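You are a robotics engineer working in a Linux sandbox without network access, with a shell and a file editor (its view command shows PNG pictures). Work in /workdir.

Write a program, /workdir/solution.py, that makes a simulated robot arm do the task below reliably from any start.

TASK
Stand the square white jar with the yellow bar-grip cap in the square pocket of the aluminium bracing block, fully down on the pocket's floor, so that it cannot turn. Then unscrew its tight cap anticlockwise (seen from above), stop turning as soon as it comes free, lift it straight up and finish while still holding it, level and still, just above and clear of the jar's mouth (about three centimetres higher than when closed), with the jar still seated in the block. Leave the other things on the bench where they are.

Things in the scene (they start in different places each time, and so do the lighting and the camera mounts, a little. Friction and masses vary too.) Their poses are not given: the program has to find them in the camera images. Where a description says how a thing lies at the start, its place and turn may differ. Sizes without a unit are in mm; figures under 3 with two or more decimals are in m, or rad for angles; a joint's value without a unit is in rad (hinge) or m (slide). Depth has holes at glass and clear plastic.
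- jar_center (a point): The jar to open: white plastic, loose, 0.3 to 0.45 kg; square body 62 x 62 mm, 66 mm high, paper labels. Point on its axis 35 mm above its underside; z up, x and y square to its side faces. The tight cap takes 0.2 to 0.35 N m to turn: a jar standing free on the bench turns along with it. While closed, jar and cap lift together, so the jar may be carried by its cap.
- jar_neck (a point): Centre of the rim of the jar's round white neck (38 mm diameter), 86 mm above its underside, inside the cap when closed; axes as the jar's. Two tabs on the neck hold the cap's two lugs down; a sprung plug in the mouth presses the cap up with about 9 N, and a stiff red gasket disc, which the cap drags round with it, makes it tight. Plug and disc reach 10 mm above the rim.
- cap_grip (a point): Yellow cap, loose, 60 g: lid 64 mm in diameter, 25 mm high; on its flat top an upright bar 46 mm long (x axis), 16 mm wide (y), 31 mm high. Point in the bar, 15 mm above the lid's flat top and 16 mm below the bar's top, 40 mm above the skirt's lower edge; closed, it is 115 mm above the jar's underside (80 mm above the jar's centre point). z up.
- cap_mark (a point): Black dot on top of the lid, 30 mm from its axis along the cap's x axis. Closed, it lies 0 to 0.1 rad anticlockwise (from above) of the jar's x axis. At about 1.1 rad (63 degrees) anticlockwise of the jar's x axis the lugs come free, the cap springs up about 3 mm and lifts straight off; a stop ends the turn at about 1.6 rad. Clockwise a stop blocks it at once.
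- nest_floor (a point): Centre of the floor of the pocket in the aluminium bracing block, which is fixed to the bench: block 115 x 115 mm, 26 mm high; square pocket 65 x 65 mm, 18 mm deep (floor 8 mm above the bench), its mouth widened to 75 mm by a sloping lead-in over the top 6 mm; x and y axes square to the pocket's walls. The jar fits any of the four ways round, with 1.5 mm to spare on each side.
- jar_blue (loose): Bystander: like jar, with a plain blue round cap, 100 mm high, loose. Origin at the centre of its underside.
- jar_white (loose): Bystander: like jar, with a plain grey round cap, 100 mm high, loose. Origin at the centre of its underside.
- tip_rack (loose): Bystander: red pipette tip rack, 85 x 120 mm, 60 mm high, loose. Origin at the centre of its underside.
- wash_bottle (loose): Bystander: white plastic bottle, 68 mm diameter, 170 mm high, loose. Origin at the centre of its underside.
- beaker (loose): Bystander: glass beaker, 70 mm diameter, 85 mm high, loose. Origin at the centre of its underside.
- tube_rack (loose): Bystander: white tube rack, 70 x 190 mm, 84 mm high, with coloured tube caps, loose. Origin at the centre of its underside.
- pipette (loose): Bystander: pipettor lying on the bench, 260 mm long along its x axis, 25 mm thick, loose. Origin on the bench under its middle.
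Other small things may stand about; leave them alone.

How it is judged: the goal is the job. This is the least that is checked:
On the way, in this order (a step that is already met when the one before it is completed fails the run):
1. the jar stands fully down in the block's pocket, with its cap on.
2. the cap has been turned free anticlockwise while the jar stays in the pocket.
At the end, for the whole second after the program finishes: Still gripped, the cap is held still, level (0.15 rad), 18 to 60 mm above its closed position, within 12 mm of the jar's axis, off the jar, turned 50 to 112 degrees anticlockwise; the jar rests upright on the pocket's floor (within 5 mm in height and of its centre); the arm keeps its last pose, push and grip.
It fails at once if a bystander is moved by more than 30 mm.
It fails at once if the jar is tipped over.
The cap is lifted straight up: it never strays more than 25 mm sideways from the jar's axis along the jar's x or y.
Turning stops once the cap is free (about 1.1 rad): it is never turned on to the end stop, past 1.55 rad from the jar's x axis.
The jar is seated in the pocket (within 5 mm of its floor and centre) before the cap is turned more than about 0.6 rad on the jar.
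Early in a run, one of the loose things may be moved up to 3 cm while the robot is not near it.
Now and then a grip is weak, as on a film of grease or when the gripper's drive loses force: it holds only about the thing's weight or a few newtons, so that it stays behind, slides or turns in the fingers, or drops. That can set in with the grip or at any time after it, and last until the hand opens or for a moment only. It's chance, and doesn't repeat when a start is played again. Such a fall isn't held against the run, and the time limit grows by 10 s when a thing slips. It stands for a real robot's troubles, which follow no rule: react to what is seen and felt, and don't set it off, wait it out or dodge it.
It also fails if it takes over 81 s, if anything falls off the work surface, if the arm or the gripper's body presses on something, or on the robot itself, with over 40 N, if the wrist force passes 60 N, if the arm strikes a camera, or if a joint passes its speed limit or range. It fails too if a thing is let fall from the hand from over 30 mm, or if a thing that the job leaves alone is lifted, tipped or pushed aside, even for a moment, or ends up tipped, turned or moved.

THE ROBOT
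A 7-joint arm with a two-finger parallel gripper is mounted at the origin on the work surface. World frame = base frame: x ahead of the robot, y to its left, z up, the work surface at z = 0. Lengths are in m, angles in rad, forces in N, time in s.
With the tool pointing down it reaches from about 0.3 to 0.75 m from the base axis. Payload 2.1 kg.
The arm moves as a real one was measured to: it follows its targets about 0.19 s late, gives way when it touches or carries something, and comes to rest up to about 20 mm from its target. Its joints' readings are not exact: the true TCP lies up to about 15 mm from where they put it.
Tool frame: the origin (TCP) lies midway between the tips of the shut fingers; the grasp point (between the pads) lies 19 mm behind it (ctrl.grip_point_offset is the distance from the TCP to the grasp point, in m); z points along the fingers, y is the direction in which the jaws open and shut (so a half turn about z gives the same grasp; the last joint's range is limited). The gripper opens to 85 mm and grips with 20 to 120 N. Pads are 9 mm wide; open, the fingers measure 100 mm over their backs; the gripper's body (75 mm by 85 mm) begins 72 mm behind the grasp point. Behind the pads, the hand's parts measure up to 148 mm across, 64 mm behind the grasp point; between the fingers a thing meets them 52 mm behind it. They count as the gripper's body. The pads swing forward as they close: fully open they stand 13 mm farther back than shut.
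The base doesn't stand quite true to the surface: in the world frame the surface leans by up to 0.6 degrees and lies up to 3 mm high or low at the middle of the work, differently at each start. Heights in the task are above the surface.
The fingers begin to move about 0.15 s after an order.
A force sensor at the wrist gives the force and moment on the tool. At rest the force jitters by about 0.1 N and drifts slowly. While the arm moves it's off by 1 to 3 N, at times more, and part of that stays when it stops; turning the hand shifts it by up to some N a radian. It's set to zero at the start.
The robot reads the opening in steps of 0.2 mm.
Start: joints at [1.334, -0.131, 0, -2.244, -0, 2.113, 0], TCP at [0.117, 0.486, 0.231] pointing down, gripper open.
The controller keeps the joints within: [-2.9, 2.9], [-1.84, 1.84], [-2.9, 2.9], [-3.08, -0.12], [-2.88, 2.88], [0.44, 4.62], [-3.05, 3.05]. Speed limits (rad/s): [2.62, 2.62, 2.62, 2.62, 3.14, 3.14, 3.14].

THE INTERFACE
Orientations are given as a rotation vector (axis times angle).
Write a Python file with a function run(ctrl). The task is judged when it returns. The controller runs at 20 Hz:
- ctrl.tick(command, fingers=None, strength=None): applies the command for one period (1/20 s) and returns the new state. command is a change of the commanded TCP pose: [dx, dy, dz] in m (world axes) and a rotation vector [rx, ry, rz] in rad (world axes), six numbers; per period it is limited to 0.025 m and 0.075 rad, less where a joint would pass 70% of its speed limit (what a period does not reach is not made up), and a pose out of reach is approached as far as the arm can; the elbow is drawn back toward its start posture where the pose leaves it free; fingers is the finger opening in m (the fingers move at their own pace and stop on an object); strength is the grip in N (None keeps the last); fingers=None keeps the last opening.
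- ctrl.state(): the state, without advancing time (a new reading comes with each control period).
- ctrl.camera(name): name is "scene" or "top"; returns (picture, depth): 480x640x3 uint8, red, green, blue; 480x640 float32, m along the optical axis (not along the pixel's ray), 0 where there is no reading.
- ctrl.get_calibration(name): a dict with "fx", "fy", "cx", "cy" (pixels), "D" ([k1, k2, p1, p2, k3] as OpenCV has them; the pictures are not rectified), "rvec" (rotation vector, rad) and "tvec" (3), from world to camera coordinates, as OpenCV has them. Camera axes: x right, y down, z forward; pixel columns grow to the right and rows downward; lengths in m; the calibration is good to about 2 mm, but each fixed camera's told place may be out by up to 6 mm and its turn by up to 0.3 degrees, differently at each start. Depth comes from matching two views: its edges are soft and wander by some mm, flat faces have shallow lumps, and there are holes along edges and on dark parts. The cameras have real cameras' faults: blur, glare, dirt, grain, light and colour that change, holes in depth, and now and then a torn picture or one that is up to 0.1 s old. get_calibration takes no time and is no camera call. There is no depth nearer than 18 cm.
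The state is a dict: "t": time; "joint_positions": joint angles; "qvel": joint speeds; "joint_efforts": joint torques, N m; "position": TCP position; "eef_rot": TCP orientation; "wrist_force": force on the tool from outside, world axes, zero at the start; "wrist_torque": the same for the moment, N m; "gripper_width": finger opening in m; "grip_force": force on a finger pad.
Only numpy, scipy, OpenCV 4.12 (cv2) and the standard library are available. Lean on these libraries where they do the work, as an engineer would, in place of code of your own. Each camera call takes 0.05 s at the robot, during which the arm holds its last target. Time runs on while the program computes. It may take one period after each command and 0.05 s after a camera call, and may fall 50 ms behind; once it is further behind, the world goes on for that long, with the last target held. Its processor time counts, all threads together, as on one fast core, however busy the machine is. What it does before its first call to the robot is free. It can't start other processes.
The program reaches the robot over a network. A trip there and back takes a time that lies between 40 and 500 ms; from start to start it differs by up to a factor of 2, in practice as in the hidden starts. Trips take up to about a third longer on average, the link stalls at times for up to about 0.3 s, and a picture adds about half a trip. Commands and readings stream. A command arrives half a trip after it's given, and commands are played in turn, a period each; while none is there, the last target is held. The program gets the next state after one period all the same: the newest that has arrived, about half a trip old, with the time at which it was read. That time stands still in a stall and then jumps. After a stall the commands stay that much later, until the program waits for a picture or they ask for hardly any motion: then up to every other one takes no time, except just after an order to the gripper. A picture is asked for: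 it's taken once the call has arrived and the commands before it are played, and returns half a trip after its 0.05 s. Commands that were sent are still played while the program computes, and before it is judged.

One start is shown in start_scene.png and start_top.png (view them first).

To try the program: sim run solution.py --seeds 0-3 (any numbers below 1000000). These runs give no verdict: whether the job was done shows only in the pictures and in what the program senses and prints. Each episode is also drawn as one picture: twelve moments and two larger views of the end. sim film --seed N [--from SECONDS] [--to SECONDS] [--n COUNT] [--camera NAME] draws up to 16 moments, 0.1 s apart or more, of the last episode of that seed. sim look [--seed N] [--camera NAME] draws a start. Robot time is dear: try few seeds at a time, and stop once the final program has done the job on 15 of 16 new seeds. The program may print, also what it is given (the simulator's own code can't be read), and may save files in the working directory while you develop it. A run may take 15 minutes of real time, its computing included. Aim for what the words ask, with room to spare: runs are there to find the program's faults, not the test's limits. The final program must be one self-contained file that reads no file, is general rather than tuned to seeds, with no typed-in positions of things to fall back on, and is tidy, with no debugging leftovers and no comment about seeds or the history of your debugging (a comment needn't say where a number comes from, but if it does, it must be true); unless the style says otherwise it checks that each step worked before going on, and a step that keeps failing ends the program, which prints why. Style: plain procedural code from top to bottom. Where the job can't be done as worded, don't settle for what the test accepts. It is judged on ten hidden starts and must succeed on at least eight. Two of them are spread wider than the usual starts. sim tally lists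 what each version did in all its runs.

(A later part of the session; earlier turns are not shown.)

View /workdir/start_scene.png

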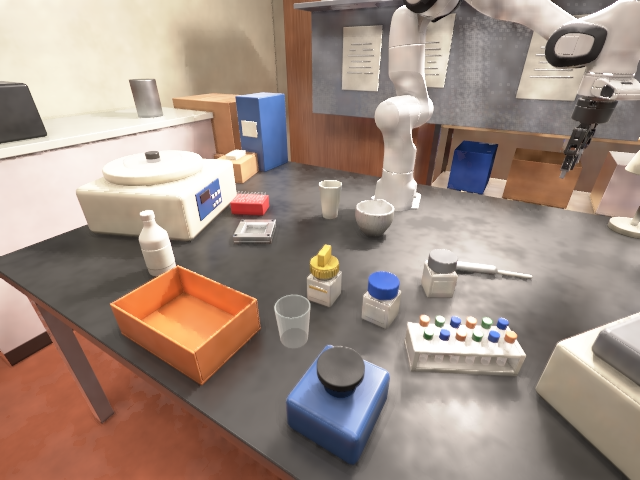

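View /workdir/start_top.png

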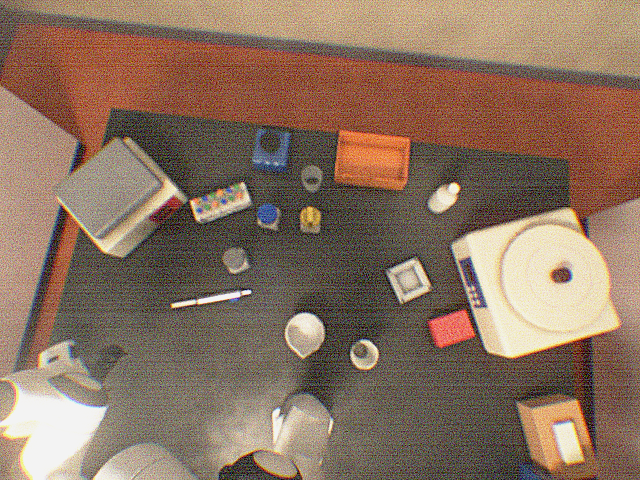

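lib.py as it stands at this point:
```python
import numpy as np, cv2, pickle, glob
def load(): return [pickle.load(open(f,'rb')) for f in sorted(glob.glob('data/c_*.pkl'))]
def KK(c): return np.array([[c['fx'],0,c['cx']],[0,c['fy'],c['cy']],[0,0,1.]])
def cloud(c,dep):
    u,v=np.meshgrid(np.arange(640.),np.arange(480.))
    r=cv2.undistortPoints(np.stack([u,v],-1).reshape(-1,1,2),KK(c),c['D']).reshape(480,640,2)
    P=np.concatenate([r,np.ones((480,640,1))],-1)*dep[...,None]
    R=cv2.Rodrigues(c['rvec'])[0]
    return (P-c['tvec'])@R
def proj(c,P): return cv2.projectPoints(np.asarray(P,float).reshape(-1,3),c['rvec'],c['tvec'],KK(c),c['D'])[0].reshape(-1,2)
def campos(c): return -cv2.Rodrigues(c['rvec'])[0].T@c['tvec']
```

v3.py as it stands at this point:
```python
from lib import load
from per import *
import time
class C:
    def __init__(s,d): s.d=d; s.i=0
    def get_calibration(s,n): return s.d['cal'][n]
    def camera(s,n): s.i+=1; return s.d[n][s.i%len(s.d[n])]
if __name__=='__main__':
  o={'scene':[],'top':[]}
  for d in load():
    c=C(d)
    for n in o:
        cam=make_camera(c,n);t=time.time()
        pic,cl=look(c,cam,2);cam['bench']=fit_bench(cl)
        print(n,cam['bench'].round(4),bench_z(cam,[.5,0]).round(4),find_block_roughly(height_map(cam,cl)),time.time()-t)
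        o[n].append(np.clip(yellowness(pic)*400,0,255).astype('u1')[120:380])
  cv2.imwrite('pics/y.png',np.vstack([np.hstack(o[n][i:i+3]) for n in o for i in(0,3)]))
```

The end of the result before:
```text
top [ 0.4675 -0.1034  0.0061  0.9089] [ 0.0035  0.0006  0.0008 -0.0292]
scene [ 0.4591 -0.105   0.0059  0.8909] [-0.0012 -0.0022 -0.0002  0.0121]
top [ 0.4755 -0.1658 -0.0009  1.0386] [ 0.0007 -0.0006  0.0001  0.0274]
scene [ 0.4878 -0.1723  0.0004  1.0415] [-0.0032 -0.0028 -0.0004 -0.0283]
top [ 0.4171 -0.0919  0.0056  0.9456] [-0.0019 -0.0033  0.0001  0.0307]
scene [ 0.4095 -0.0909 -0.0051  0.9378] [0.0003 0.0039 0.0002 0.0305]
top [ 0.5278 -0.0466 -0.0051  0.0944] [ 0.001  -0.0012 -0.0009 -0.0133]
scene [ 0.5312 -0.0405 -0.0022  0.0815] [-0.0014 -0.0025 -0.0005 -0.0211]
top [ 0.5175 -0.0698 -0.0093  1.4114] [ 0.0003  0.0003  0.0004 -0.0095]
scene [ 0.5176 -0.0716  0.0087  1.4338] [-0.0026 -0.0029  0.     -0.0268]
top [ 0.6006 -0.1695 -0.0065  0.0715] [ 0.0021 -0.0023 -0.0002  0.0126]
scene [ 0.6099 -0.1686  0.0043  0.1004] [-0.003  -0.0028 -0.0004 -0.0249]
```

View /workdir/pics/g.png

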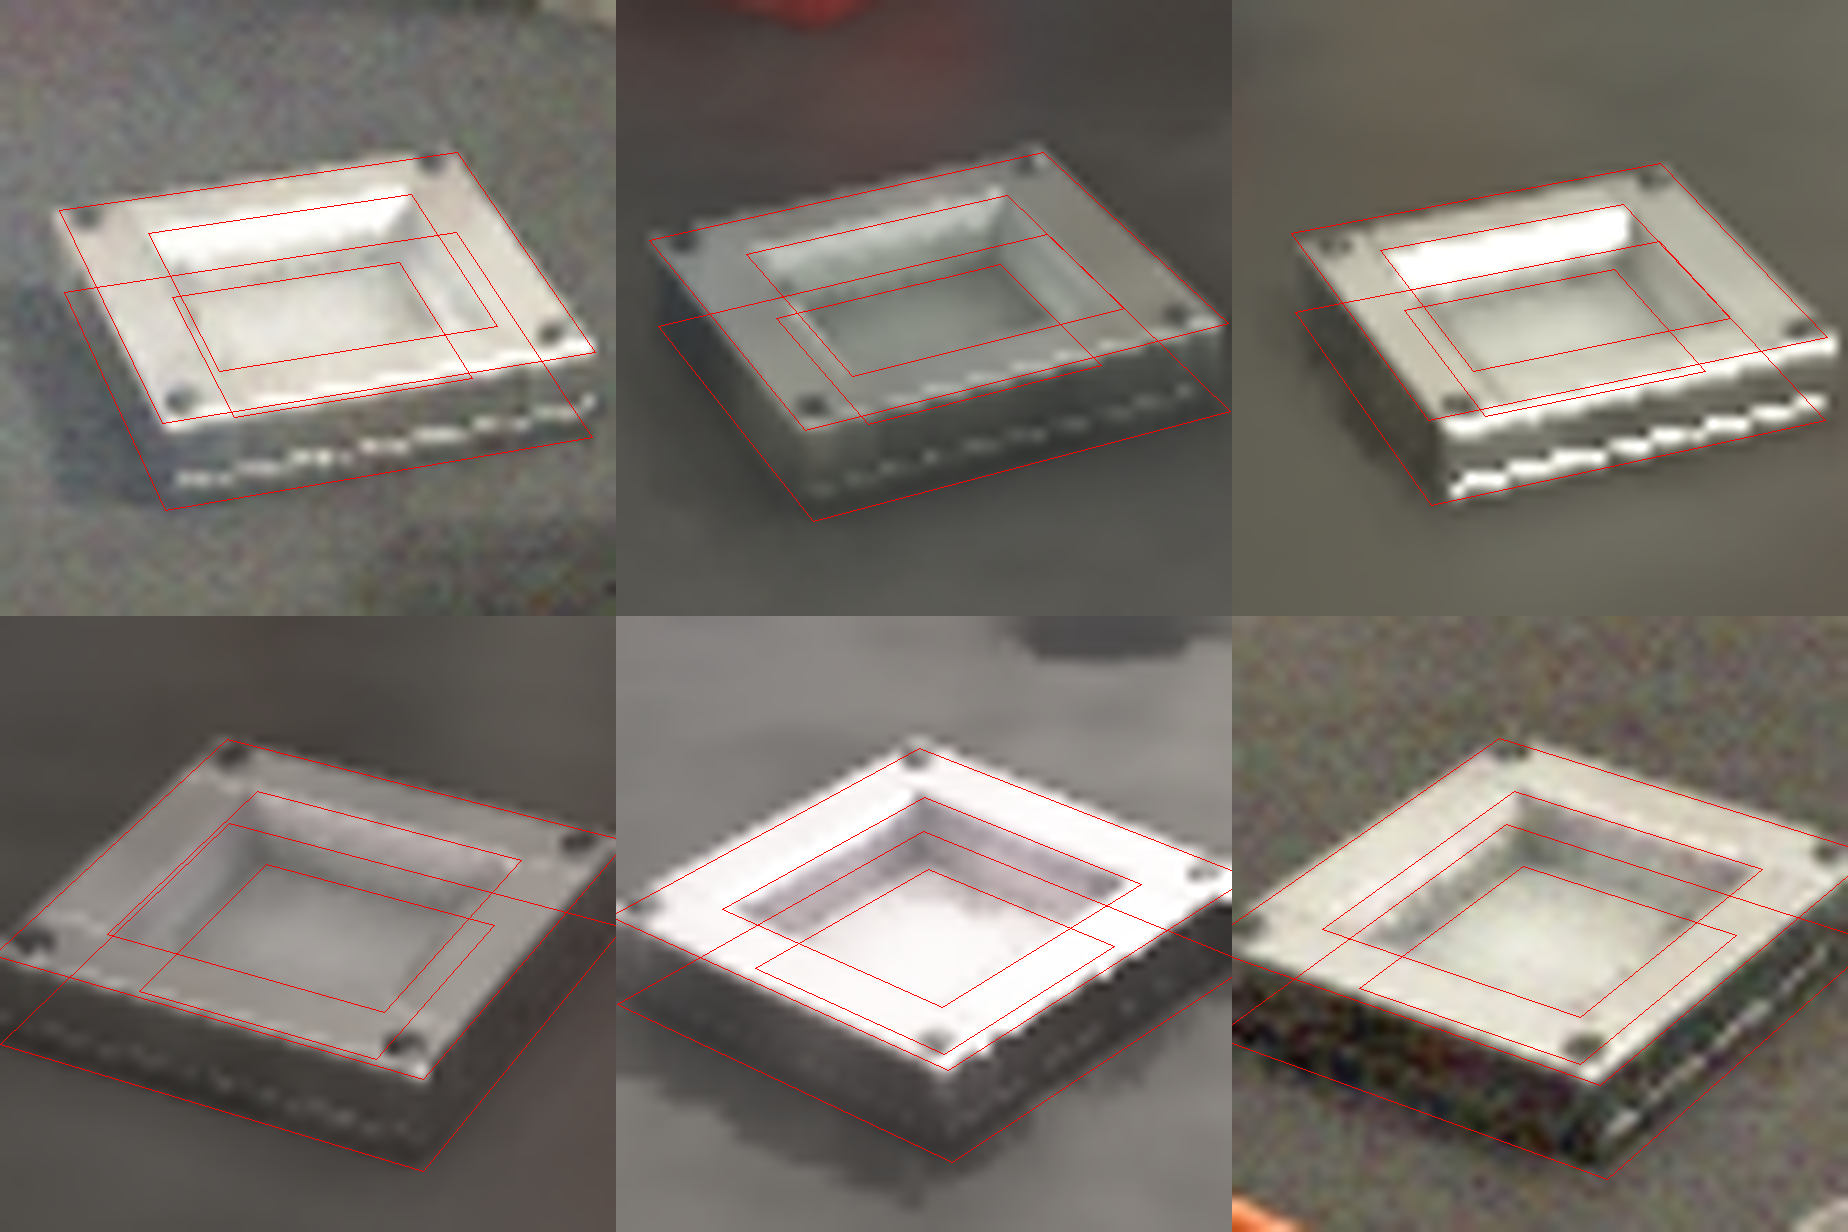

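```bash
cd /workdir; cat > solution.py <<'E'
"""Stand the yellow-capped jar in the bracing block, unscrew its cap and hold the cap above the jar.

The cameras and the arm disagree by more than the pocket allows, so things are measured against each
other in the scene camera (hand against cap, jar against pocket), and the last millimetres are felt.
A pose is (x, y, z, yaw). The cap's pose is that of the middle of the lid's flat top.
"""
from collections import deque

import cv2
import numpy as np
from scipy import ndimage, optimize
from scipy.spatial.transform import Rotation

PERIOD = 0.05
ATTEMPTS = 4

LID_HEIGHT = 0.100          # top of the closed lid above the jar's underside
FLOOR_HEIGHT = 0.008        # pocket floor above the bench
BLOCK_HEIGHT = 0.026
CLOSED_TWIST = 0.05         # mean angle of the closed cap on the jar
HAND_RADIUS = 0.0375        # the round part of the gripper's body
WRIST_LEVER = 0.40          # from the wrist sensor to the underside of the held jar

OPENING = 0.044             # clears the bar, yet both finger tips land on the lid
GRIP = 100.0
HOVER = 0.075               # finger tips above the lid while the camera looks
CAP_LIFT = 0.032
TURN_SLOW = 0.95            # hand angle from the pocket at which the turn slows down
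TURN_LIMIT = 1.42           # ... and at which it ends, short of the cap's end stop

CELL = 0.004                # height maps
MAP_ORIGIN = np.array([0.15, -0.60])
MAP_SHAPE = (190, 300)


class Setback(Exception):
    """A step did not work; the job can be taken up again from a fresh grasp."""


# ---------------------------------------------------------------- geometry

def rot2(angle):
    return np.array([[np.cos(angle), -np.sin(angle)], [np.sin(angle), np.cos(angle)]])


def nearest_turn(angle, wanted, period):
    """The angle that equals `angle` up to whole periods and lies nearest to `wanted`."""
    return angle + period * np.round((wanted - angle) / period)


def azimuth(point):
    return np.arctan2(point[1], point[0])


def to_world(points, pose):
    return np.concatenate([points[..., :2] @ rot2(pose[3]).T, points[..., 2:]], -1) + pose[:3]


def to_model(points, pose):
    return np.c_[(points[:, :2] - pose[:2]) @ rot2(pose[3]), points[:, 2] - pose[2]]


def rectangle(half_x, half_y, z):
    return np.array([[half_x, half_y, z], [-half_x, half_y, z], [-half_x, -half_y, z], [half_x, -half_y, z]])


def square_sides(half, z):
    corners = rectangle(half, half, z)
    return np.stack([corners, np.roll(corners, -1, 0)], 1)


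def box_distance(points, half_sizes):
    excess = abs(points) - half_sizes
    return np.linalg.norm(np.maximum(excess, 0), axis=1) + np.minimum(excess.max(1), 0)


def cap_distance(p):
    """Signed distance to the cap of points given in the cap's frame."""
    lid = box_distance(np.c_[np.hypot(p[:, 0], p[:, 1]), p[:, 2] + 0.0125], [0.032, 0.0125])
    return np.minimum(lid, box_distance(p - [0, 0, 0.0155], [0.023, 0.008, 0.0155]))


def body_distance(p):
    """Signed distance to the jar's body of points given in the closed cap's frame."""
    return box_distance(np.c_[p[:, :2] @ rot2(-CLOSED_TWIST), p[:, 2] + 0.067], [0.031, 0.031, 0.033])


def jar_distance(p):
    return np.minimum(cap_distance(p), body_distance(p))


def block_distance(p):
    """Signed distance to the block and the bench of points given in the frame of the block's underside."""
    solid = box_distance(p - [0, 0, BLOCK_HEIGHT / 2], [0.0575, 0.0575, BLOCK_HEIGHT / 2])
    wall = abs(p[:, :2]).max(1) - 0.0325
    lead_in = 0.77 * wall - 0.64 * (p[:, 2] - 0.020)
    pocket = np.maximum(np.minimum(wall, lead_in), FLOOR_HEIGHT - p[:, 2])
    return np.minimum(np.maximum(solid, -pocket), p[:, 2])


# ---------------------------------------------------------------- cameras

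def make_camera(ctrl, name):
    c = ctrl.get_calibration(name)
    K = np.array([[c["fx"], 0, c["cx"]], [0, c["fy"], c["cy"]], [0, 0, 1.0]])
    D, rvec, tvec = (np.asarray(c[key], float) for key in ("D", "rvec", "tvec"))
    R = cv2.Rodrigues(rvec)[0]
    pixels = np.mgrid[:480, :640][::-1].reshape(2, -1).T.astype(float)
    rays = cv2.undistortPoints(pixels[:, None], K, D).reshape(480, 640, 2)
    rays = np.dstack([rays, np.ones((480, 640))]) @ R
    return dict(name=name, K=K, D=D, rvec=rvec, tvec=tvec, eye=-R.T @ tvec, rays=rays)


def project(cam, points):
    points = np.ascontiguousarray(points, float).reshape(-1, 3)
    return cv2.projectPoints(points, cam["rvec"], cam["tvec"], cam["K"], cam["D"])[0][:, 0]


def look(ctrl, cam, count=2):
    """The mean of some shots: the picture, and a world point for each pixel (NaN without depth)."""
    pictures, depths = zip(*[ctrl.camera(cam["name"]) for _ in range(count)])
    readings = np.count_nonzero(depths, axis=0)
    depth = np.where(readings > 0, np.sum(depths, axis=0) / np.maximum(readings, 1), np.nan)
    return np.mean(pictures, axis=0, dtype=np.float32), cam["eye"] + cam["rays"] * depth[..., None]


def fit_bench(cloud):
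    """The bench as z = a x + b y + c."""
    p = cloud[::3, ::3].reshape(-1, 3)
    p = p[(abs(p[:, 0] - 0.52) < 0.25) & (abs(p[:, 1]) < 0.4) & (abs(p[:, 2]) < 0.035)]
    terms = np.c_[p[:, :2], np.ones(len(p))]
    plane = np.array([0, 0, np.median(p[:, 2])])
    for band in (0.012, 0.006, 0.004, 0.004):
        near = abs(terms @ plane - p[:, 2]) < band
        plane = np.linalg.lstsq(terms[near], p[near, 2], rcond=None)[0]
    return plane


def bench_z(cam, points):
    return points[..., :2] @ cam["bench"][:2] + cam["bench"][2]


def points_around(cloud, centre, radius, low, high):
    """The points in an upright cylinder that reaches from `low` to `high` above `centre`."""
    p = cloud[(cloud[..., 2] > centre[2] + low) & (cloud[..., 2] < centre[2] + high)]
    return p[np.linalg.norm(p[:, :2] - centre[:2], axis=1) < radius]


def fit_shape(distance, points, start):
    """The pose near `start` that lays a shape through the points, and the share of them that it explains."""
    if len(points) < 40:
        return start, 0.0
    fit = optimize.least_squares(lambda pose: distance(to_model(points, pose)), start,
                                 loss="cauchy", f_scale=0.002, x_scale=[1, 1, 1, 30], max_nfev=40)
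    return fit.x, np.mean(abs(fit.fun) < 0.004)


def map_cells(xy):
    return np.round((xy - MAP_ORIGIN) / CELL).astype(int)


def height_map(cam, points):
    """The greatest height above the bench in each cell, -inf where nothing was seen."""
    points = points[np.isfinite(points[..., 2])]
    cells = map_cells(points[:, :2])
    inside = ((cells >= 0) & (cells < MAP_SHAPE)).all(1)
    heights = np.full(MAP_SHAPE, -np.inf, np.float32)
    np.maximum.at(heights, tuple(cells[inside].T), (points[:, 2] - bench_z(cam, points))[inside])
    return heights


# ---------------------------------------------------------------- finding the cap and the hand

def yellowness(picture):
    r, g, b = cv2.split(cv2.GaussianBlur(picture, (0, 0), 0.7))
    return (g - b - np.maximum(r - 1.25 * g, 0) - 2 * np.maximum(g - r, 0)) / (g + 20)


def outline_distance(cam, points, pixels):
    """How far the pixels lie outside the picture of the convex hull of the points."""
    corners = project(cam, points)
    hull = corners[cv2.convexHull(corners.astype(np.float32), returnPoints=False)[:, 0]]
    normals = (np.roll(hull, -1, 0) - hull) @ [[0, -1], [1, 0]]
    normals /= np.linalg.norm(normals, axis=1, keepdims=True)
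    return (pixels @ normals.T - (hull * normals).sum(1)).max(1)


def fit_cap_outline(cam, yellow, start):
    """The cap's pose at the height of `start` that best covers the yellow pixels, and its relative misfit."""
    lid = np.array([[0.032 * np.cos(a), 0.032 * np.sin(a), z]
                    for z in (-0.025, 0) for a in np.arange(24) * np.pi / 12])
    bar = np.r_[rectangle(0.023, 0.008, 0), rectangle(0.023, 0.008, 0.031)]
    half = int(0.065 * cam["K"][0, 0] / np.linalg.norm(start[:3] - cam["eye"]))
    pixels = np.mgrid[-half:half + 1, -half:half + 1].reshape(2, -1).T + project(cam, start[:3])[0].astype(int)
    pixels = np.clip(pixels, 0, (639, 479))
    values = yellow[pixels[:, 1], pixels[:, 0]]
    ground, full = np.percentile(values, [35, 90])
    mask = np.clip(2 * (values - ground) / (full - ground + 1e-6) - 0.5, 0, 1)

    def misfit(v):
        pose = np.insert(v, 2, start[2])
        outside = np.minimum(*(outline_distance(cam, to_world(part, pose), pixels) for part in (lid, bar)))
        return 0.5 - 0.5 * np.tanh(outside / 0.9) - mask

    fits = [optimize.least_squares(misfit, np.r_[start[:2], yaw], x_scale=[0.003, 0.003, 0.2],
                                   max_nfev=25, ftol=1e-3) for yaw in np.arange(4) * np.pi / 4]
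    best = min(fits, key=lambda fit: fit.cost)
    return np.insert(best.x, 2, start[2]), 2 * best.cost / (mask.sum() + 1)


def find_cap(cam, picture, cloud):
    """The pose of the cap while the hand is clear of it, or None."""
    yellow = yellowness(picture)
    height = cloud[..., 2] - bench_z(cam, cloud)
    reach = np.hypot(cloud[..., 0], cloud[..., 1])
    candidate = (height > 0.075) & (height < 0.17) & (reach > 0.25) & (reach < 0.85) & (cloud[..., 0] > 0.15)
    evidence = np.clip(yellow, 0, 0.4) * candidate
    for _ in range(3):
        score = cv2.GaussianBlur(evidence, (0, 0), 6)
        v, u = np.unravel_index(score.argmax(), score.shape)
        if score[v, u] < 0.05:
            break
        window = np.s_[max(v - 14, 0):v + 15, max(u - 14, 0):u + 15]
        surface = np.median(cloud[window][evidence[window] > score[v, u]], axis=0)
        cap = np.r_[surface + 0.012 * cam["rays"][v, u], 0]
        cap[2] = surface[2]
        for _ in range(2):
            cap, misfit = fit_cap_outline(cam, yellow, cap)
            solid, share = fit_shape(cap_distance, points_around(cloud, cap, 0.045, -0.022, 0.035), cap)
            print("DBG cap", cam["name"], cap, round(misfit, 3), solid - cap, round(share, 2))
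            cap[:3] = solid[:3]
        if misfit < 0.2 and share > 0.5:
            return cap
        evidence[window] = 0
    return None


def find_hand_offset(state, cloud):
    """Where the camera sees the hand's axis less where the joints put it (x, y), or None."""
    axes = Rotation.from_rotvec(state["eef_rot"]).as_matrix()
    p = (points_around(cloud, state["position"], 0.065, 0.148, 0.182) - state["position"]) @ axes
    if len(p) < 60:
        return None
    fit = optimize.least_squares(lambda centre: np.linalg.norm(p[:, :2] - centre, axis=1) - HAND_RADIUS,
                                 np.zeros(2), loss="cauchy", f_scale=0.002)
    if np.median(abs(fit.fun)) > 0.004 or np.linalg.norm(fit.x) > 0.03:
        return None
    return axes[:2, :2] @ fit.x


# ---------------------------------------------------------------- finding the block

def search_block(cam, heights):
    """The rough pose at which the block's relief fits a height map best, and the misfit."""
    nearest = ndimage.distance_transform_edt(np.isinf(heights), return_distances=False, return_indices=True)
    relief = np.clip(heights[tuple(nearest)], -0.01, 0.06)
    half = 17
    grid = np.mgrid[-half:half + 1, -half:half + 1].transpose(1, 2, 0) * CELL
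    matches = []
    for yaw in np.arange(12) * np.pi / 24:
        model = np.interp(abs(grid @ rot2(yaw)).max(2), [0.029, 0.040, 0.053, 0.063],
                          [FLOOR_HEIGHT, BLOCK_HEIGHT, BLOCK_HEIGHT, 0]).astype(np.float32)
        cost = cv2.matchTemplate(relief, model, cv2.TM_SQDIFF) / model.size
        matches.append((cost.min(), np.unravel_index(cost.argmin(), cost.shape), yaw))
    cost, corner, yaw = min(matches)
    xy = MAP_ORIGIN + CELL * (np.array(corner) + half)
    return np.r_[xy, bench_z(cam, xy), yaw], np.sqrt(cost)


def fit_block_edges(cam, picture, start, span):
    """The pose within `span` of `start` at which the block's edges lie on the strongest contrast."""
    gray = cv2.GaussianBlur(picture.mean(2), (0, 0), 0.6)
    middles = to_world(square_sides(0.0575, 0).mean(1), start)
    facing = ((middles - start[:3]) * (cam["eye"] - middles)).sum(1) > 0.005
    # The rim is chamfered: on the sides that face the camera its bright part ends lower down.
    edges = np.r_[square_sides(0.0575, BLOCK_HEIGHT - 0.002)[facing], square_sides(0.0565, BLOCK_HEIGHT)[~facing],
                  square_sides(0.0375, BLOCK_HEIGHT)]

    def pose_at(v):
        return start + np.insert(np.clip(v, -1, 1), 2, 0) * span

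    def weakness(v):
        ends = project(cam, to_world(edges, pose_at(v))).reshape(-1, 2, 2)
        along = ends[:, 1:] - ends[:, :1]
        across = 0.7 * along[..., ::-1] * [1, -1] / np.linalg.norm(along, axis=2, keepdims=True)
        samples = ends[:, :1] + np.linspace(0.1, 0.9, 16)[:, None] * along
        left, right = (ndimage.map_coordinates(gray, p.T[::-1], order=1) for p in (samples + across, samples - across))
        return -np.sqrt(abs((left - right).reshape(2, 8, -1).mean(1)) + 1).mean()

    return pose_at(optimize.brute(weakness, [(-1, 1)] * 3, Ns=7, finish=optimize.fmin))


def survey(ctrl, top, scene):
    """The cap, the block and a height map of the bench, all placed as the scene camera sees them."""
    for _ in range(3):
        top_picture, top_cloud = look(ctrl, top)
        picture, cloud = look(ctrl, scene)
        top["bench"], scene["bench"] = fit_bench(top_cloud), fit_bench(cloud)
        top_cap, cap = find_cap(top, top_picture, top_cloud), find_cap(scene, picture, cloud)
        top_heights = height_map(top, top_cloud)
        top_block, misfit = search_block(top, top_heights)
        print("DBG blockmisfit", misfit)
        if cap is not None and misfit < 0.008:
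            break
    else:
        raise Setback("the cameras do not show both the yellow cap and the block")

    # The cap ties the two cameras together, unless it was moved between their pictures.
    shift = np.zeros(2)
    if top_cap is not None and np.linalg.norm(cap[:2] - top_cap[:2]) < 0.025:
        shift = cap[:2] - top_cap[:2]
    from_top = fit_block_edges(top, top_picture, top_block, [0.012, 0.012, 0, 0.2])
    from_top[:2] += shift
    from_top[2] = bench_z(scene, from_top)
    by_depth, _ = fit_shape(block_distance, points_around(cloud, from_top, 0.1, -0.01, 0.035), from_top)
    by_edges = fit_block_edges(scene, picture, np.r_[by_depth[:2], from_top[2:]], [0.007, 0.007, 0, 0.04])
    block = np.r_[np.median([from_top, by_depth, by_edges], axis=0)[:2], from_top[2:]]
    print("DBG block", block, from_top - block, by_depth - block, by_edges - block)

    # Patches that neither camera has depth for may be glass. The jar is no obstacle to itself.
    heights = ndimage.shift(np.maximum(top_heights, -1), shift / CELL, order=0, cval=-1)
    blind = ndimage.binary_opening((heights == -1) & np.isinf(height_map(scene, cloud)), np.ones((6, 6)))
    heights[blind] = 0.1
    cv2.circle(heights, map_cells(cap[:2])[::-1].tolist(), int(0.058 / CELL), 0, -1)
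    return cap, block, heights


def plan_carry(scene, cloud, heights, jar, block):
    """The lowest way from the jar to the block: its corners (x, y) and the height for the jar's underside."""
    depth = np.nan_to_num(np.linalg.norm(cloud - scene["eye"], axis=2))
    solid = ndimage.morphological_gradient(depth, 3) < 0.025
    points = cloud[solid & (cloud[..., 2] < 0.13)]
    points = points[np.linalg.norm(points[:, :2] - jar[:2], axis=1) > 0.058]
    heights = ndimage.median_filter(np.maximum(heights, height_map(scene, points)), 3)
    width = int(2 * 0.068 / CELL) + 1
    swept = cv2.dilate(heights, cv2.getStructuringElement(cv2.MORPH_ELLIPSE, (width, width)))

    start, end = jar[:2], block[:2]
    sideways = rot2(np.pi / 2) @ (end - start) / np.linalg.norm(end - start)
    vias = [start + part * (end - start) + side * sideways
            for part in (0.1, 0.3, 0.5, 0.7) for side in np.linspace(-0.16, 0.16, 17)]
    ways = []
    for corners in [[end]] + [[via, end] for via in vias if 0.36 < np.linalg.norm(via) < 0.70]:
        track = np.concatenate([np.linspace(a, b, 50) for a, b in zip([start] + corners, corners)])
        cells = np.clip(map_cells(track), 0, np.array(MAP_SHAPE) - 1)
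        highest = max(swept[tuple(cells.T)].max(), BLOCK_HEIGHT + 0.008)
        length = np.linalg.norm(np.diff(track, axis=0), axis=1).sum()
        ways.append((highest + 0.1 * length + 0.005 * len(corners), corners, highest + 0.025))
    return min(ways, key=lambda way: way[0])[1:]


# ---------------------------------------------------------------- moving the arm

def pointing_down(yaw):
    return Rotation.from_euler("xz", [np.pi, yaw])


def make_arm(ctrl):
    state = ctrl.state()
    rotation = Rotation.from_rotvec(state["eef_rot"])
    goal = np.r_[state["position"], azimuth(rotation.apply([1, 0, 0]))]
    return dict(ctrl=ctrl, state=state, goal=goal, trim=np.zeros(6), sent=(goal[:3].copy(), rotation),
                goals=deque([goal.copy()], 20), wrenches=deque([np.zeros(6)], 4))


def hand_pose(arm):
    yaw = azimuth(Rotation.from_rotvec(arm["state"]["eef_rot"]).apply([1, 0, 0]))
    return np.r_[arm["state"]["position"], nearest_turn(yaw, arm["goal"][3], 2 * np.pi)]


def wrench(arm):
    return np.mean(arm["wrenches"], axis=0)


def holds_bar(arm):
    return 0.012 < arm["state"]["gripper_width"] < 0.020


def step(arm, servo=True, **gripper):
    """One period toward the goal. With `servo`, the trim works off the sideways and angular error that
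    joint friction leaves; as the readings come late, any of the last second's goals counts as met."""
    if servo:
        pose = hand_pose(arm)
        error = np.clip(pose, np.min(arm["goals"], axis=0), np.max(arm["goals"], axis=0)) - pose
        tilt = np.cross(Rotation.from_rotvec(arm["state"]["eef_rot"]).apply([0, 0, 1]), [0, 0, -1])
        limit = np.array([0.02, 0.02, 0, 0.05, 0.05, 0.05])
        arm["trim"] = np.clip(arm["trim"] + 0.9 * PERIOD * np.r_[error[:3], tilt[:2], error[3]], -limit, limit)
    position = arm["goal"][:3] + arm["trim"][:3]
    rotation = Rotation.from_rotvec(arm["trim"][3:]) * pointing_down(arm["goal"][3])
    command = np.r_[position - arm["sent"][0], (rotation * arm["sent"][1].inv()).as_rotvec()]
    arm["state"] = arm["ctrl"].tick(command, **gripper)
    arm["sent"] = (position, rotation)
    arm["goals"].append(arm["goal"].copy())
    arm["wrenches"].append(np.r_[arm["state"]["wrist_force"], arm["state"]["wrist_torque"]])


def wait(arm, seconds, servo=True, **gripper):
    for _ in range(round(seconds / PERIOD)):
        step(arm, servo, **gripper)


def move(arm, goal, speed, servo=True, carrying=False):
    """A smooth straight move with the given peak speed."""
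    start, change = arm["goal"], goal - arm["goal"]
    seconds = np.pi / 2 * max(np.linalg.norm(change[:3]) / speed, abs(change[3]) / 1.2, 0.3)
    for phase in np.linspace(0, np.pi, int(seconds / PERIOD) + 2)[1:]:
        arm["goal"] = start + change * (1 - np.cos(phase)) / 2
        step(arm, servo)
        if carrying and arm["state"]["gripper_width"] < 0.010:
            raise Setback("the jar slipped out of the fingers")


def move_to_height(arm, z, speed, **options):
    move(arm, np.r_[arm["goal"][:2], z, arm["goal"][3]], speed, **options)


def lower_until_touch(arm, lowest, speed):
    """Go down until the hand meets something, and ease off again. Tells whether it met something."""
    free = wrench(arm)
    while arm["goal"][2] > lowest:
        arm["goal"][2] -= speed * PERIOD
        step(arm)
        if wrench(arm)[2] - free[2] > 3.5:
            ease_off(arm)
            return True
    return False


def ease_off(arm):
    """Take the push out of a contact. Within the joints' friction, the hand stays where it is."""
    move_to_height(arm, hand_pose(arm)[2] + 0.006, 0.06, servo=False)


def give_way(arm, free):
    """Shift the goal along a sideways push on the held jar. The moment shows it better than the force does."""
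    moment = wrench(arm)[3:] - free[3:]
    push = np.array([-moment[1], moment[0]]) / WRIST_LEVER
    arm["goal"][:2] += 0.0015 * PERIOD * np.clip(push - np.clip(push, -0.7, 0.7), -6, 6)


def observe(arm, cam, count=2):
    picture, cloud = look(arm["ctrl"], cam, count)
    arm["state"] = arm["ctrl"].state()
    return picture, cloud


# ---------------------------------------------------------------- the steps of the job

def grasp_cap(arm, job):
    """Take the cap by its bar, with the finger tips down on the lid."""
    scene, block = job["scene"], job["block"]
    cap, offset = job["cap"], job["offset"]
    step(arm, fingers=OPENING, strength=GRIP)
    for _ in range(4):
        hover = np.r_[cap[:2] - offset, cap[2] + HOVER, grasp_yaw(job, cap)]
        if np.linalg.norm(hover[:2] - arm["goal"][:2]) > 0.1:
            move(arm, hover + [0, 0, 0.035, 0], 0.4)
        move(arm, hover, 0.12)
        wait(arm, 0.5)
        picture, cloud = observe(arm, scene)
        seen, seen_offset = find_cap(scene, picture, cloud), find_hand_offset(arm["state"], cloud)
        print("DBG hover", arm["state"]["t"], seen, seen_offset, hand_pose(arm) - arm["goal"])
        if seen is not None and seen_offset is not None:
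            near = np.linalg.norm(seen[:2] - cap[:2]) < 0.05
            cap, offset = seen, seen_offset
            if near:
                break
    else:
        raise Setback("the camera does not show the cap under the hand")
    job.update(cap=cap, offset=offset, seated=is_seated(cap, block))

    move(arm, np.r_[cap[:2] - offset, cap[2] + HOVER - 0.015, grasp_yaw(job, cap)], 0.06)
    move_to_height(arm, cap[2] + 0.022, 0.04)
    if not lower_until_touch(arm, cap[2] - 0.035, 0.014):
        raise Setback("the fingers did not meet the lid")
    print("DBG touch", arm["state"]["t"], hand_pose(arm) - np.r_[cap[:2] - offset, cap[2], arm["goal"][3]])
    job["empty"] = wrench(arm)
    wait(arm, 1.0, servo=False, fingers=0.0)
    for _ in range(30):
        if arm["state"]["gripper_width"] < 0.020 and arm["state"]["grip_force"] > 0.5 * GRIP:
            break
        step(arm, servo=False)
    if not holds_bar(arm):
        raise Setback("the fingers did not close on the bar")
    job["lid_in_hand"] = cap - hand_pose(arm)
    job["lid_in_hand"][3] = 0


def grasp_yaw(job, cap):
    """Of the two ways to take the bar, the one that leaves the wrist room for the turn."""
    if job["jar_yaw"] is not None and np.linalg.norm(cap[:2] - job["block"][:2]) < 0.01:
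        return nearest_turn(cap[3], job["jar_yaw"] + 0.7, np.pi)
    return nearest_turn(cap[3], azimuth(cap) - 0.3, np.pi)


def is_seated(cap, block):
    """Whether the cap, closed or sprung up, is where a jar on the pocket's floor has it."""
    rise = cap[2] - (block[2] + FLOOR_HEIGHT + LID_HEIGHT)
    return np.linalg.norm(cap[:2] - block[:2]) < 0.009 and -0.005 < rise < 0.008


def see_held_jar(arm, job, count=2):
    """The pose of the cap of the jar in the hand, how far it has sunk in the fingers, and the camera's points."""
    for _ in range(2):
        _, cloud = observe(arm, job["scene"], count)
        if not holds_bar(arm):
            raise Setback("the jar slipped out of the fingers")
        expected = hand_pose(arm) + job["lid_in_hand"]
        fits = []
        for sunk in (0, 0.012, 0.024):
            start = expected - [0, 0, sunk, 0]
            fits.append(fit_shape(jar_distance, points_around(cloud, expected, 0.055, -0.078, 0.003), start))
        cap, share = max(fits, key=lambda fit: fit[1])
        print("DBG held", arm["state"]["t"], cap - expected, round(share, 2), "to block", cap - job["block"],
              "vs cyl", find_hand_offset(arm["state"], cloud), cap[:2] - hand_pose(arm)[:2], hand_pose(arm)[3])
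        if share > 0.6:
            return cap, expected[2] - cap[2], cloud
    raise Setback("the jar does not hang upright in the hand")


def carry_to_block(arm, job):
    """Raise the jar a little to see that it comes along, then take it over the block."""
    block = job["block"]
    on_bench = hand_pose(arm)[2] - (job["cap"][2] - bench_z(job["scene"], job["cap"]) - LID_HEIGHT)
    move_to_height(arm, arm["goal"][2] + 0.022, 0.04, carrying=True)
    wait(arm, 0.3)
    cap, sunk, cloud = see_held_jar(arm, job, count=1)
    if sunk > 0.005:
        raise Setback("the jar slides in the fingers")

    corners, height = plan_carry(job["scene"], cloud, job["heights"], cap, block)
    print("DBG plan", corners, height)
    wanted = np.clip(arm["goal"][3], azimuth(block) - 1.5, azimuth(block) + 0.1)
    job["jar_yaw"] = nearest_turn(block[3], wanted, np.pi / 2)
    z = on_bench + height + 0.008
    move_to_height(arm, z, 0.12, carrying=True)
    wait(arm, 0.2)
    for corner in corners:
        move(arm, np.r_[corner - job["lid_in_hand"][:2], z, job["jar_yaw"] + CLOSED_TWIST], 0.22, carrying=True)
    wait(arm, 0.3)
    return on_bench + block[2] - bench_z(job["scene"], job["cap"]) + BLOCK_HEIGHT + 0.018


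def press_into_pocket(arm, floor):
    """Lower the jar, letting the lead-in steer it, until the hand is down at `floor`. Tells whether it got there."""
    free = wrench(arm)
    pressing = 0.0
    while pressing < 4.0 and arm["goal"][2] > floor - 0.035:
        load = wrench(arm)[2] - free[2]
        if load > 7 and hand_pose(arm)[2] < floor + 0.004:
            return True
        if load > 2.5 or pressing:
            pressing += PERIOD
            give_way(arm, free)
        if pressing > 1.5:
            arm["goal"][3] += 0.25 * PERIOD * np.cos(2 * np.pi * (pressing - 1.5) / 1.25)
        arm["goal"][2] -= PERIOD * np.clip(0.0015 * (13 - load), -0.012, 0.014)
        step(arm, servo=not pressing and hand_pose(arm)[2] > floor + 0.012)
    return False


def seat_jar(arm, job, hover):
    """Line the jar up with the pocket by sight and set it down on the pocket's floor."""
    block = job["block"]
    for _ in range(5):
        move(arm, np.r_[arm["goal"][:2], hover, job["jar_yaw"] + CLOSED_TWIST], 0.1, carrying=True)
        wait(arm, 0.7)
        cap, sunk, _ = see_held_jar(arm, job)
        hand = hand_pose(arm)
        error = block[:2] - cap[:2]
        floor = hand[2] - (cap[2] - (block[2] + FLOOR_HEIGHT + LID_HEIGHT))
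        move(arm, np.r_[hand[:2] + error, arm["goal"][2:]], 0.04, carrying=True)
        if np.linalg.norm(error) > 0.008:
            continue
        wait(arm, 0.5)
        job["free"] = wrench(arm)
        down = press_into_pocket(arm, floor)
        print("DBG press", arm["state"]["t"], down, hand_pose(arm) - np.r_[hand[:2] + error, floor, job["jar_yaw"]])
        ease_off(arm)
        cap, sunk, _ = see_held_jar(arm, job, count=1)
        if is_seated(cap, block):
            job["seated"] = True
            if sunk > 0.007:
                raise Setback("the cap has slid down in the fingers")
            return
    raise RuntimeError("the jar does not go into the pocket")


def unscrew(arm, job):
    """Turn the cap anticlockwise until it springs up."""
    free = job.get("free", job["empty"])
    if job["jar_yaw"] is None:
        job["jar_yaw"] = nearest_turn(job["block"][3], hand_pose(arm)[3], np.pi / 2)
    before = None
    while hand_pose(arm)[3] - job["jar_yaw"] < TURN_LIMIT - 0.05:
        angle = arm["goal"][3] - job["jar_yaw"]
        speed = 0.4 if angle < TURN_SLOW else 0.15
        if angle > TURN_LIMIT:
            break
        arm["goal"][3] += speed * PERIOD
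        give_way(arm, free)
        step(arm, servo=False)
        if not holds_bar(arm):
            raise Setback("the bar turned in the fingers")
    wait(arm, 1.0, servo=False)


def lift_cap(arm, job):
    scene, block = job["scene"], job["block"]
    hand = hand_pose(arm)
    arm["trim"][:2] += arm["goal"][:2] - hand[:2]
    arm["goal"][:2] = hand[:2]
    move_to_height(arm, hand[2] + CAP_LIFT + 0.006, 0.025)
    wait(arm, 1.5)
    _, cloud = observe(arm, scene)
    expected = hand_pose(arm) + job["lid_in_hand"]
    cap, share = fit_shape(cap_distance, points_around(cloud, expected, 0.045, -0.024, 0.003), expected)
    print("DBG final", arm["state"]["t"], cap - block - [0, 0, 0.108, 0], share, hand_pose(arm) - hand, hand_pose(arm)[3] - job["jar_yaw"])


def run(ctrl):
    top, scene = make_camera(ctrl, "top"), make_camera(ctrl, "scene")
    cap, block, heights = survey(ctrl, top, scene)
    job = dict(scene=scene, cap=cap, block=block, heights=heights, offset=np.zeros(2), jar_yaw=None)
    arm = make_arm(ctrl)
    grasp_cap(arm, job)
    hover = carry_to_block(arm, job)
    seat_jar(arm, job, hover)
    unscrew(arm, job)
    lift_cap(arm, job)
E
cat > harness.txt <<'E'


_run = run
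def run(ctrl):
    import pickle, time, types, traceback, builtins
    np.set_printoptions(suppress=True, precision=4, linewidth=220)
    L=[];S=[];P=[]
    def tick(c,**k):
        s=ctrl.tick(c,**k);L.append((np.array(c),k,s));return s
    def camera(n):
        r=ctrl.camera(n);S.append((n,ctrl.state(),r));return r
    w=types.SimpleNamespace(tick=tick,camera=camera,state=ctrl.state,get_calibration=ctrl.get_calibration)
    try: _run(w)
    except Exception: print(traceback.format_exc())
    cal={n:ctrl.get_calibration(n) for n in('top','scene')}
    tag='%05d'%(abs(cal['top']['tvec'].sum())*1e7%1e5)
    print('LOG',tag,ctrl.state()['t'])
    pickle.dump(dict(L=L,S=S,cal=cal),open('data/r_%s.pkl'%tag,'wb'))
E
cat > go.sh <<'E'
cat solution.py harness.txt > dev.py; sim run dev.py --seeds $1
E
cat > off.py <<'E'
from lib import load
from v3 import C
import solution as S, numpy as np, time, cv2
np.set_printoptions(suppress=True, precision=4, linewidth=220)
o=[]
for d in load():
    c=C(d);top,sc=S.make_camera(c,'top'),S.make_camera(c,'scene');t=time.time()
    cap,blk,h=S.survey(c,top,sc);t1=time.time()
    print(S.plan_carry(sc,S.look(c,sc)[1],h,cap,blk),t1-t,time.time()-t1);o.append(np.clip(h*1500,0,255).astype('u1'))
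cv2.imwrite('pics/g.png',cv2.resize(np.vstack([np.hstack(o[:3]),np.hstack(o[3:])]),None,fx=2,fy=2))
E
python3 off.py
```

View /workdir/pics/g.png

```text
DBG cap top [0.5455 0.2846 0.1095 0.8676] 0.039 [-0.0007 -0.0003 -0.0018  0.1228] 0.84
DBG cap top [0.5459 0.2851 0.1077 0.7787] 0.04 [-0.0009 -0.0008  0.      0.2086] 0.83
DBG cap scene [0.5344 0.2797 0.1088 0.8748] 0.035 [ 0.0007 -0.0005 -0.0006  0.1359] 0.96
DBG cap scene [0.5335 0.2795 0.1082 0.8428] 0.031 [ 0.0016 -0.0003  0.      0.1679] 0.96
DBG blockmisfit 0.0042674197
DBG block [ 0.4578 -0.1077  0.0059  0.9137] [ 0.    -0.001  0.     0.   ] [ 0.0005  0.     -0.0002 -0.0059] [-0.0001  0.0017  0.     -0.0095]
([array([0.3591, 0.1132]), array([ 0.4578, -0.1077])], np.float32(0.11279563)) 0.6434738636016846 0.06598663330078125
DBG cap top [ 0.6045  0.0973  0.0981 -0.0321] 0.078 [-0.0005 -0.0026 -0.0021  1.4663] 0.83
DBG cap top [ 0.605   0.0975  0.096  -0.0455] 0.08 [-0.0009 -0.0029 -0.      1.4784] 0.84
DBG cap scene [0.612  0.0861 0.1003 1.5662] 0.01 [-0.0002 -0.0009 -0.0021  0.0649] 0.97
DBG cap scene [0.609  0.0846 0.0982 1.5665] 0.01 [0.0028 0.0005 0.     0.0648] 0.96
DBG blockmisfit 0.0047520967
DBG block [ 0.4844 -0.1751  0.0004  1.0351] [-0.0015 -0.0003  0.      0.    ] [ 0.      0.     -0.0004 -0.0167] [0.0011 0.0011 0.     0.0001]
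([array([ 0.4844, -0.1751])], 0.059000000000000004) 0.6457841396331787 0.0630178451538086
DBG cap top [0.5688 0.1273 0.111  0.0696] 0.071 [ 0.0018  0.0006 -0.0036  0.3177] 0.76
DBG cap top [0.5696 0.1276 0.1073 0.0615] 0.073 [ 0.0002  0.0002 -0.0007  0.3266] 0.76
DBG cap scene [0.5579 0.129  0.0959 0.2828] 0.038 [0.0031 0.     0.0014 0.1894] 0.97
DBG cap scene [0.5599 0.1299 0.0973 0.2857] 0.027 [ 0.0012 -0.0009  0.0001  0.1915] 0.97
DBG blockmisfit 0.0043381834
DBG block [ 0.4097 -0.0869 -0.0052  0.9436] [-0.0013 -0.0036  0.      0.    ] [0.     0.     0.0002 0.0229] [0.0012 0.0017 0.     0.04  ]
([array([ 0.4097, -0.0869])], 0.059000000000000004) 0.5177643299102783 0.0635685920715332
DBG cap top [0.6364 0.1695 0.0996 0.638 ] 0.037 [ 0.0014  0.0003 -0.0051 -0.1487] 0.79
DBG cap top [0.6379 0.1702 0.0944 0.7418] 0.041 [-0.      0.0005 -0.0001 -0.1585] 0.79
DBG cap scene [0.6364 0.1733 0.0987 3.5391] 0.03 [-0.0016  0.0007  0.0006 -0.0231] 0.97
DBG cap scene [0.6371 0.1736 0.0993 3.5387] 0.025 [-0.0023  0.0004  0.     -0.0233] 0.97
DBG blockmisfit 0.0043653506
DBG block [ 0.5294 -0.043  -0.0023  0.0972] [-0.0049 -0.0005  0.      0.    ] [ 0.0004  0.0002 -0.0004 -0.0418] [ 0.      0.      0.     -0.0057]
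([array([ 0.5294, -0.043 ])], 0.059000000000000004) 0.6802349090576172 0.06875896453857422
DBG cap top [0.4051 0.1397 0.0982 1.6172] 0.031 [-0.0012 -0.0001 -0.005   0.8292] 0.79
DBG cap top [0.4054 0.1403 0.0932 0.0464] 0.034 [-0.0019 -0.001  -0.0008 -0.7327] 0.83
DBG cap scene [0.4024 0.1338 0.1101 2.5574] 0.016 [-0.0036  0.     -0.0001  0.1327] 0.92
DBG cap scene [0.4022 0.1337 0.11   2.5601] 0.016 [-0.0034  0.0001  0.      0.1296] 0.92
DBG blockmisfit 0.0053941086
DBG block [ 0.5147 -0.0746  0.0086  1.4151] [-0.0016 -0.0007  0.      0.    ] [ 0.      0.      0.0001 -0.0053] [0.0008 0.0018 0.     0.0142]
([array([ 0.5147, -0.0746])], 0.059000000000000004) 0.5707297325134277 0.07111263275146484
DBG cap top [0.5076 0.3099 0.0981 0.9686] 0.082 [-0.003  -0.0012 -0.0015 -0.5498] 0.83
DBG cap top [0.5079 0.3104 0.0966 0.8552] 0.084 [-0.0035 -0.0017  0.0001 -0.4497] 0.82
DBG cap scene [0.508  0.3049 0.1059 0.3108] 0.034 [ 0.0009 -0.0007  0.0006  0.0414] 0.97
DBG cap scene [0.509  0.3049 0.1065 0.3105] 0.018 [-0.     -0.0008 -0.      0.0413] 0.96
DBG blockmisfit 0.004703073
DBG block [ 0.6066 -0.1715  0.0041  0.0747] [-0.0023 -0.0026  0.      0.    ] [ 0.      0.0001 -0.0004  0.0109] [ 0.0019  0.      0.     -0.0003]
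([array([0.6753, 0.0905]), array([ 0.6066, -0.1715])], np.float32(0.08232197)) 0.6027557849884033 0.0673837661743164
```

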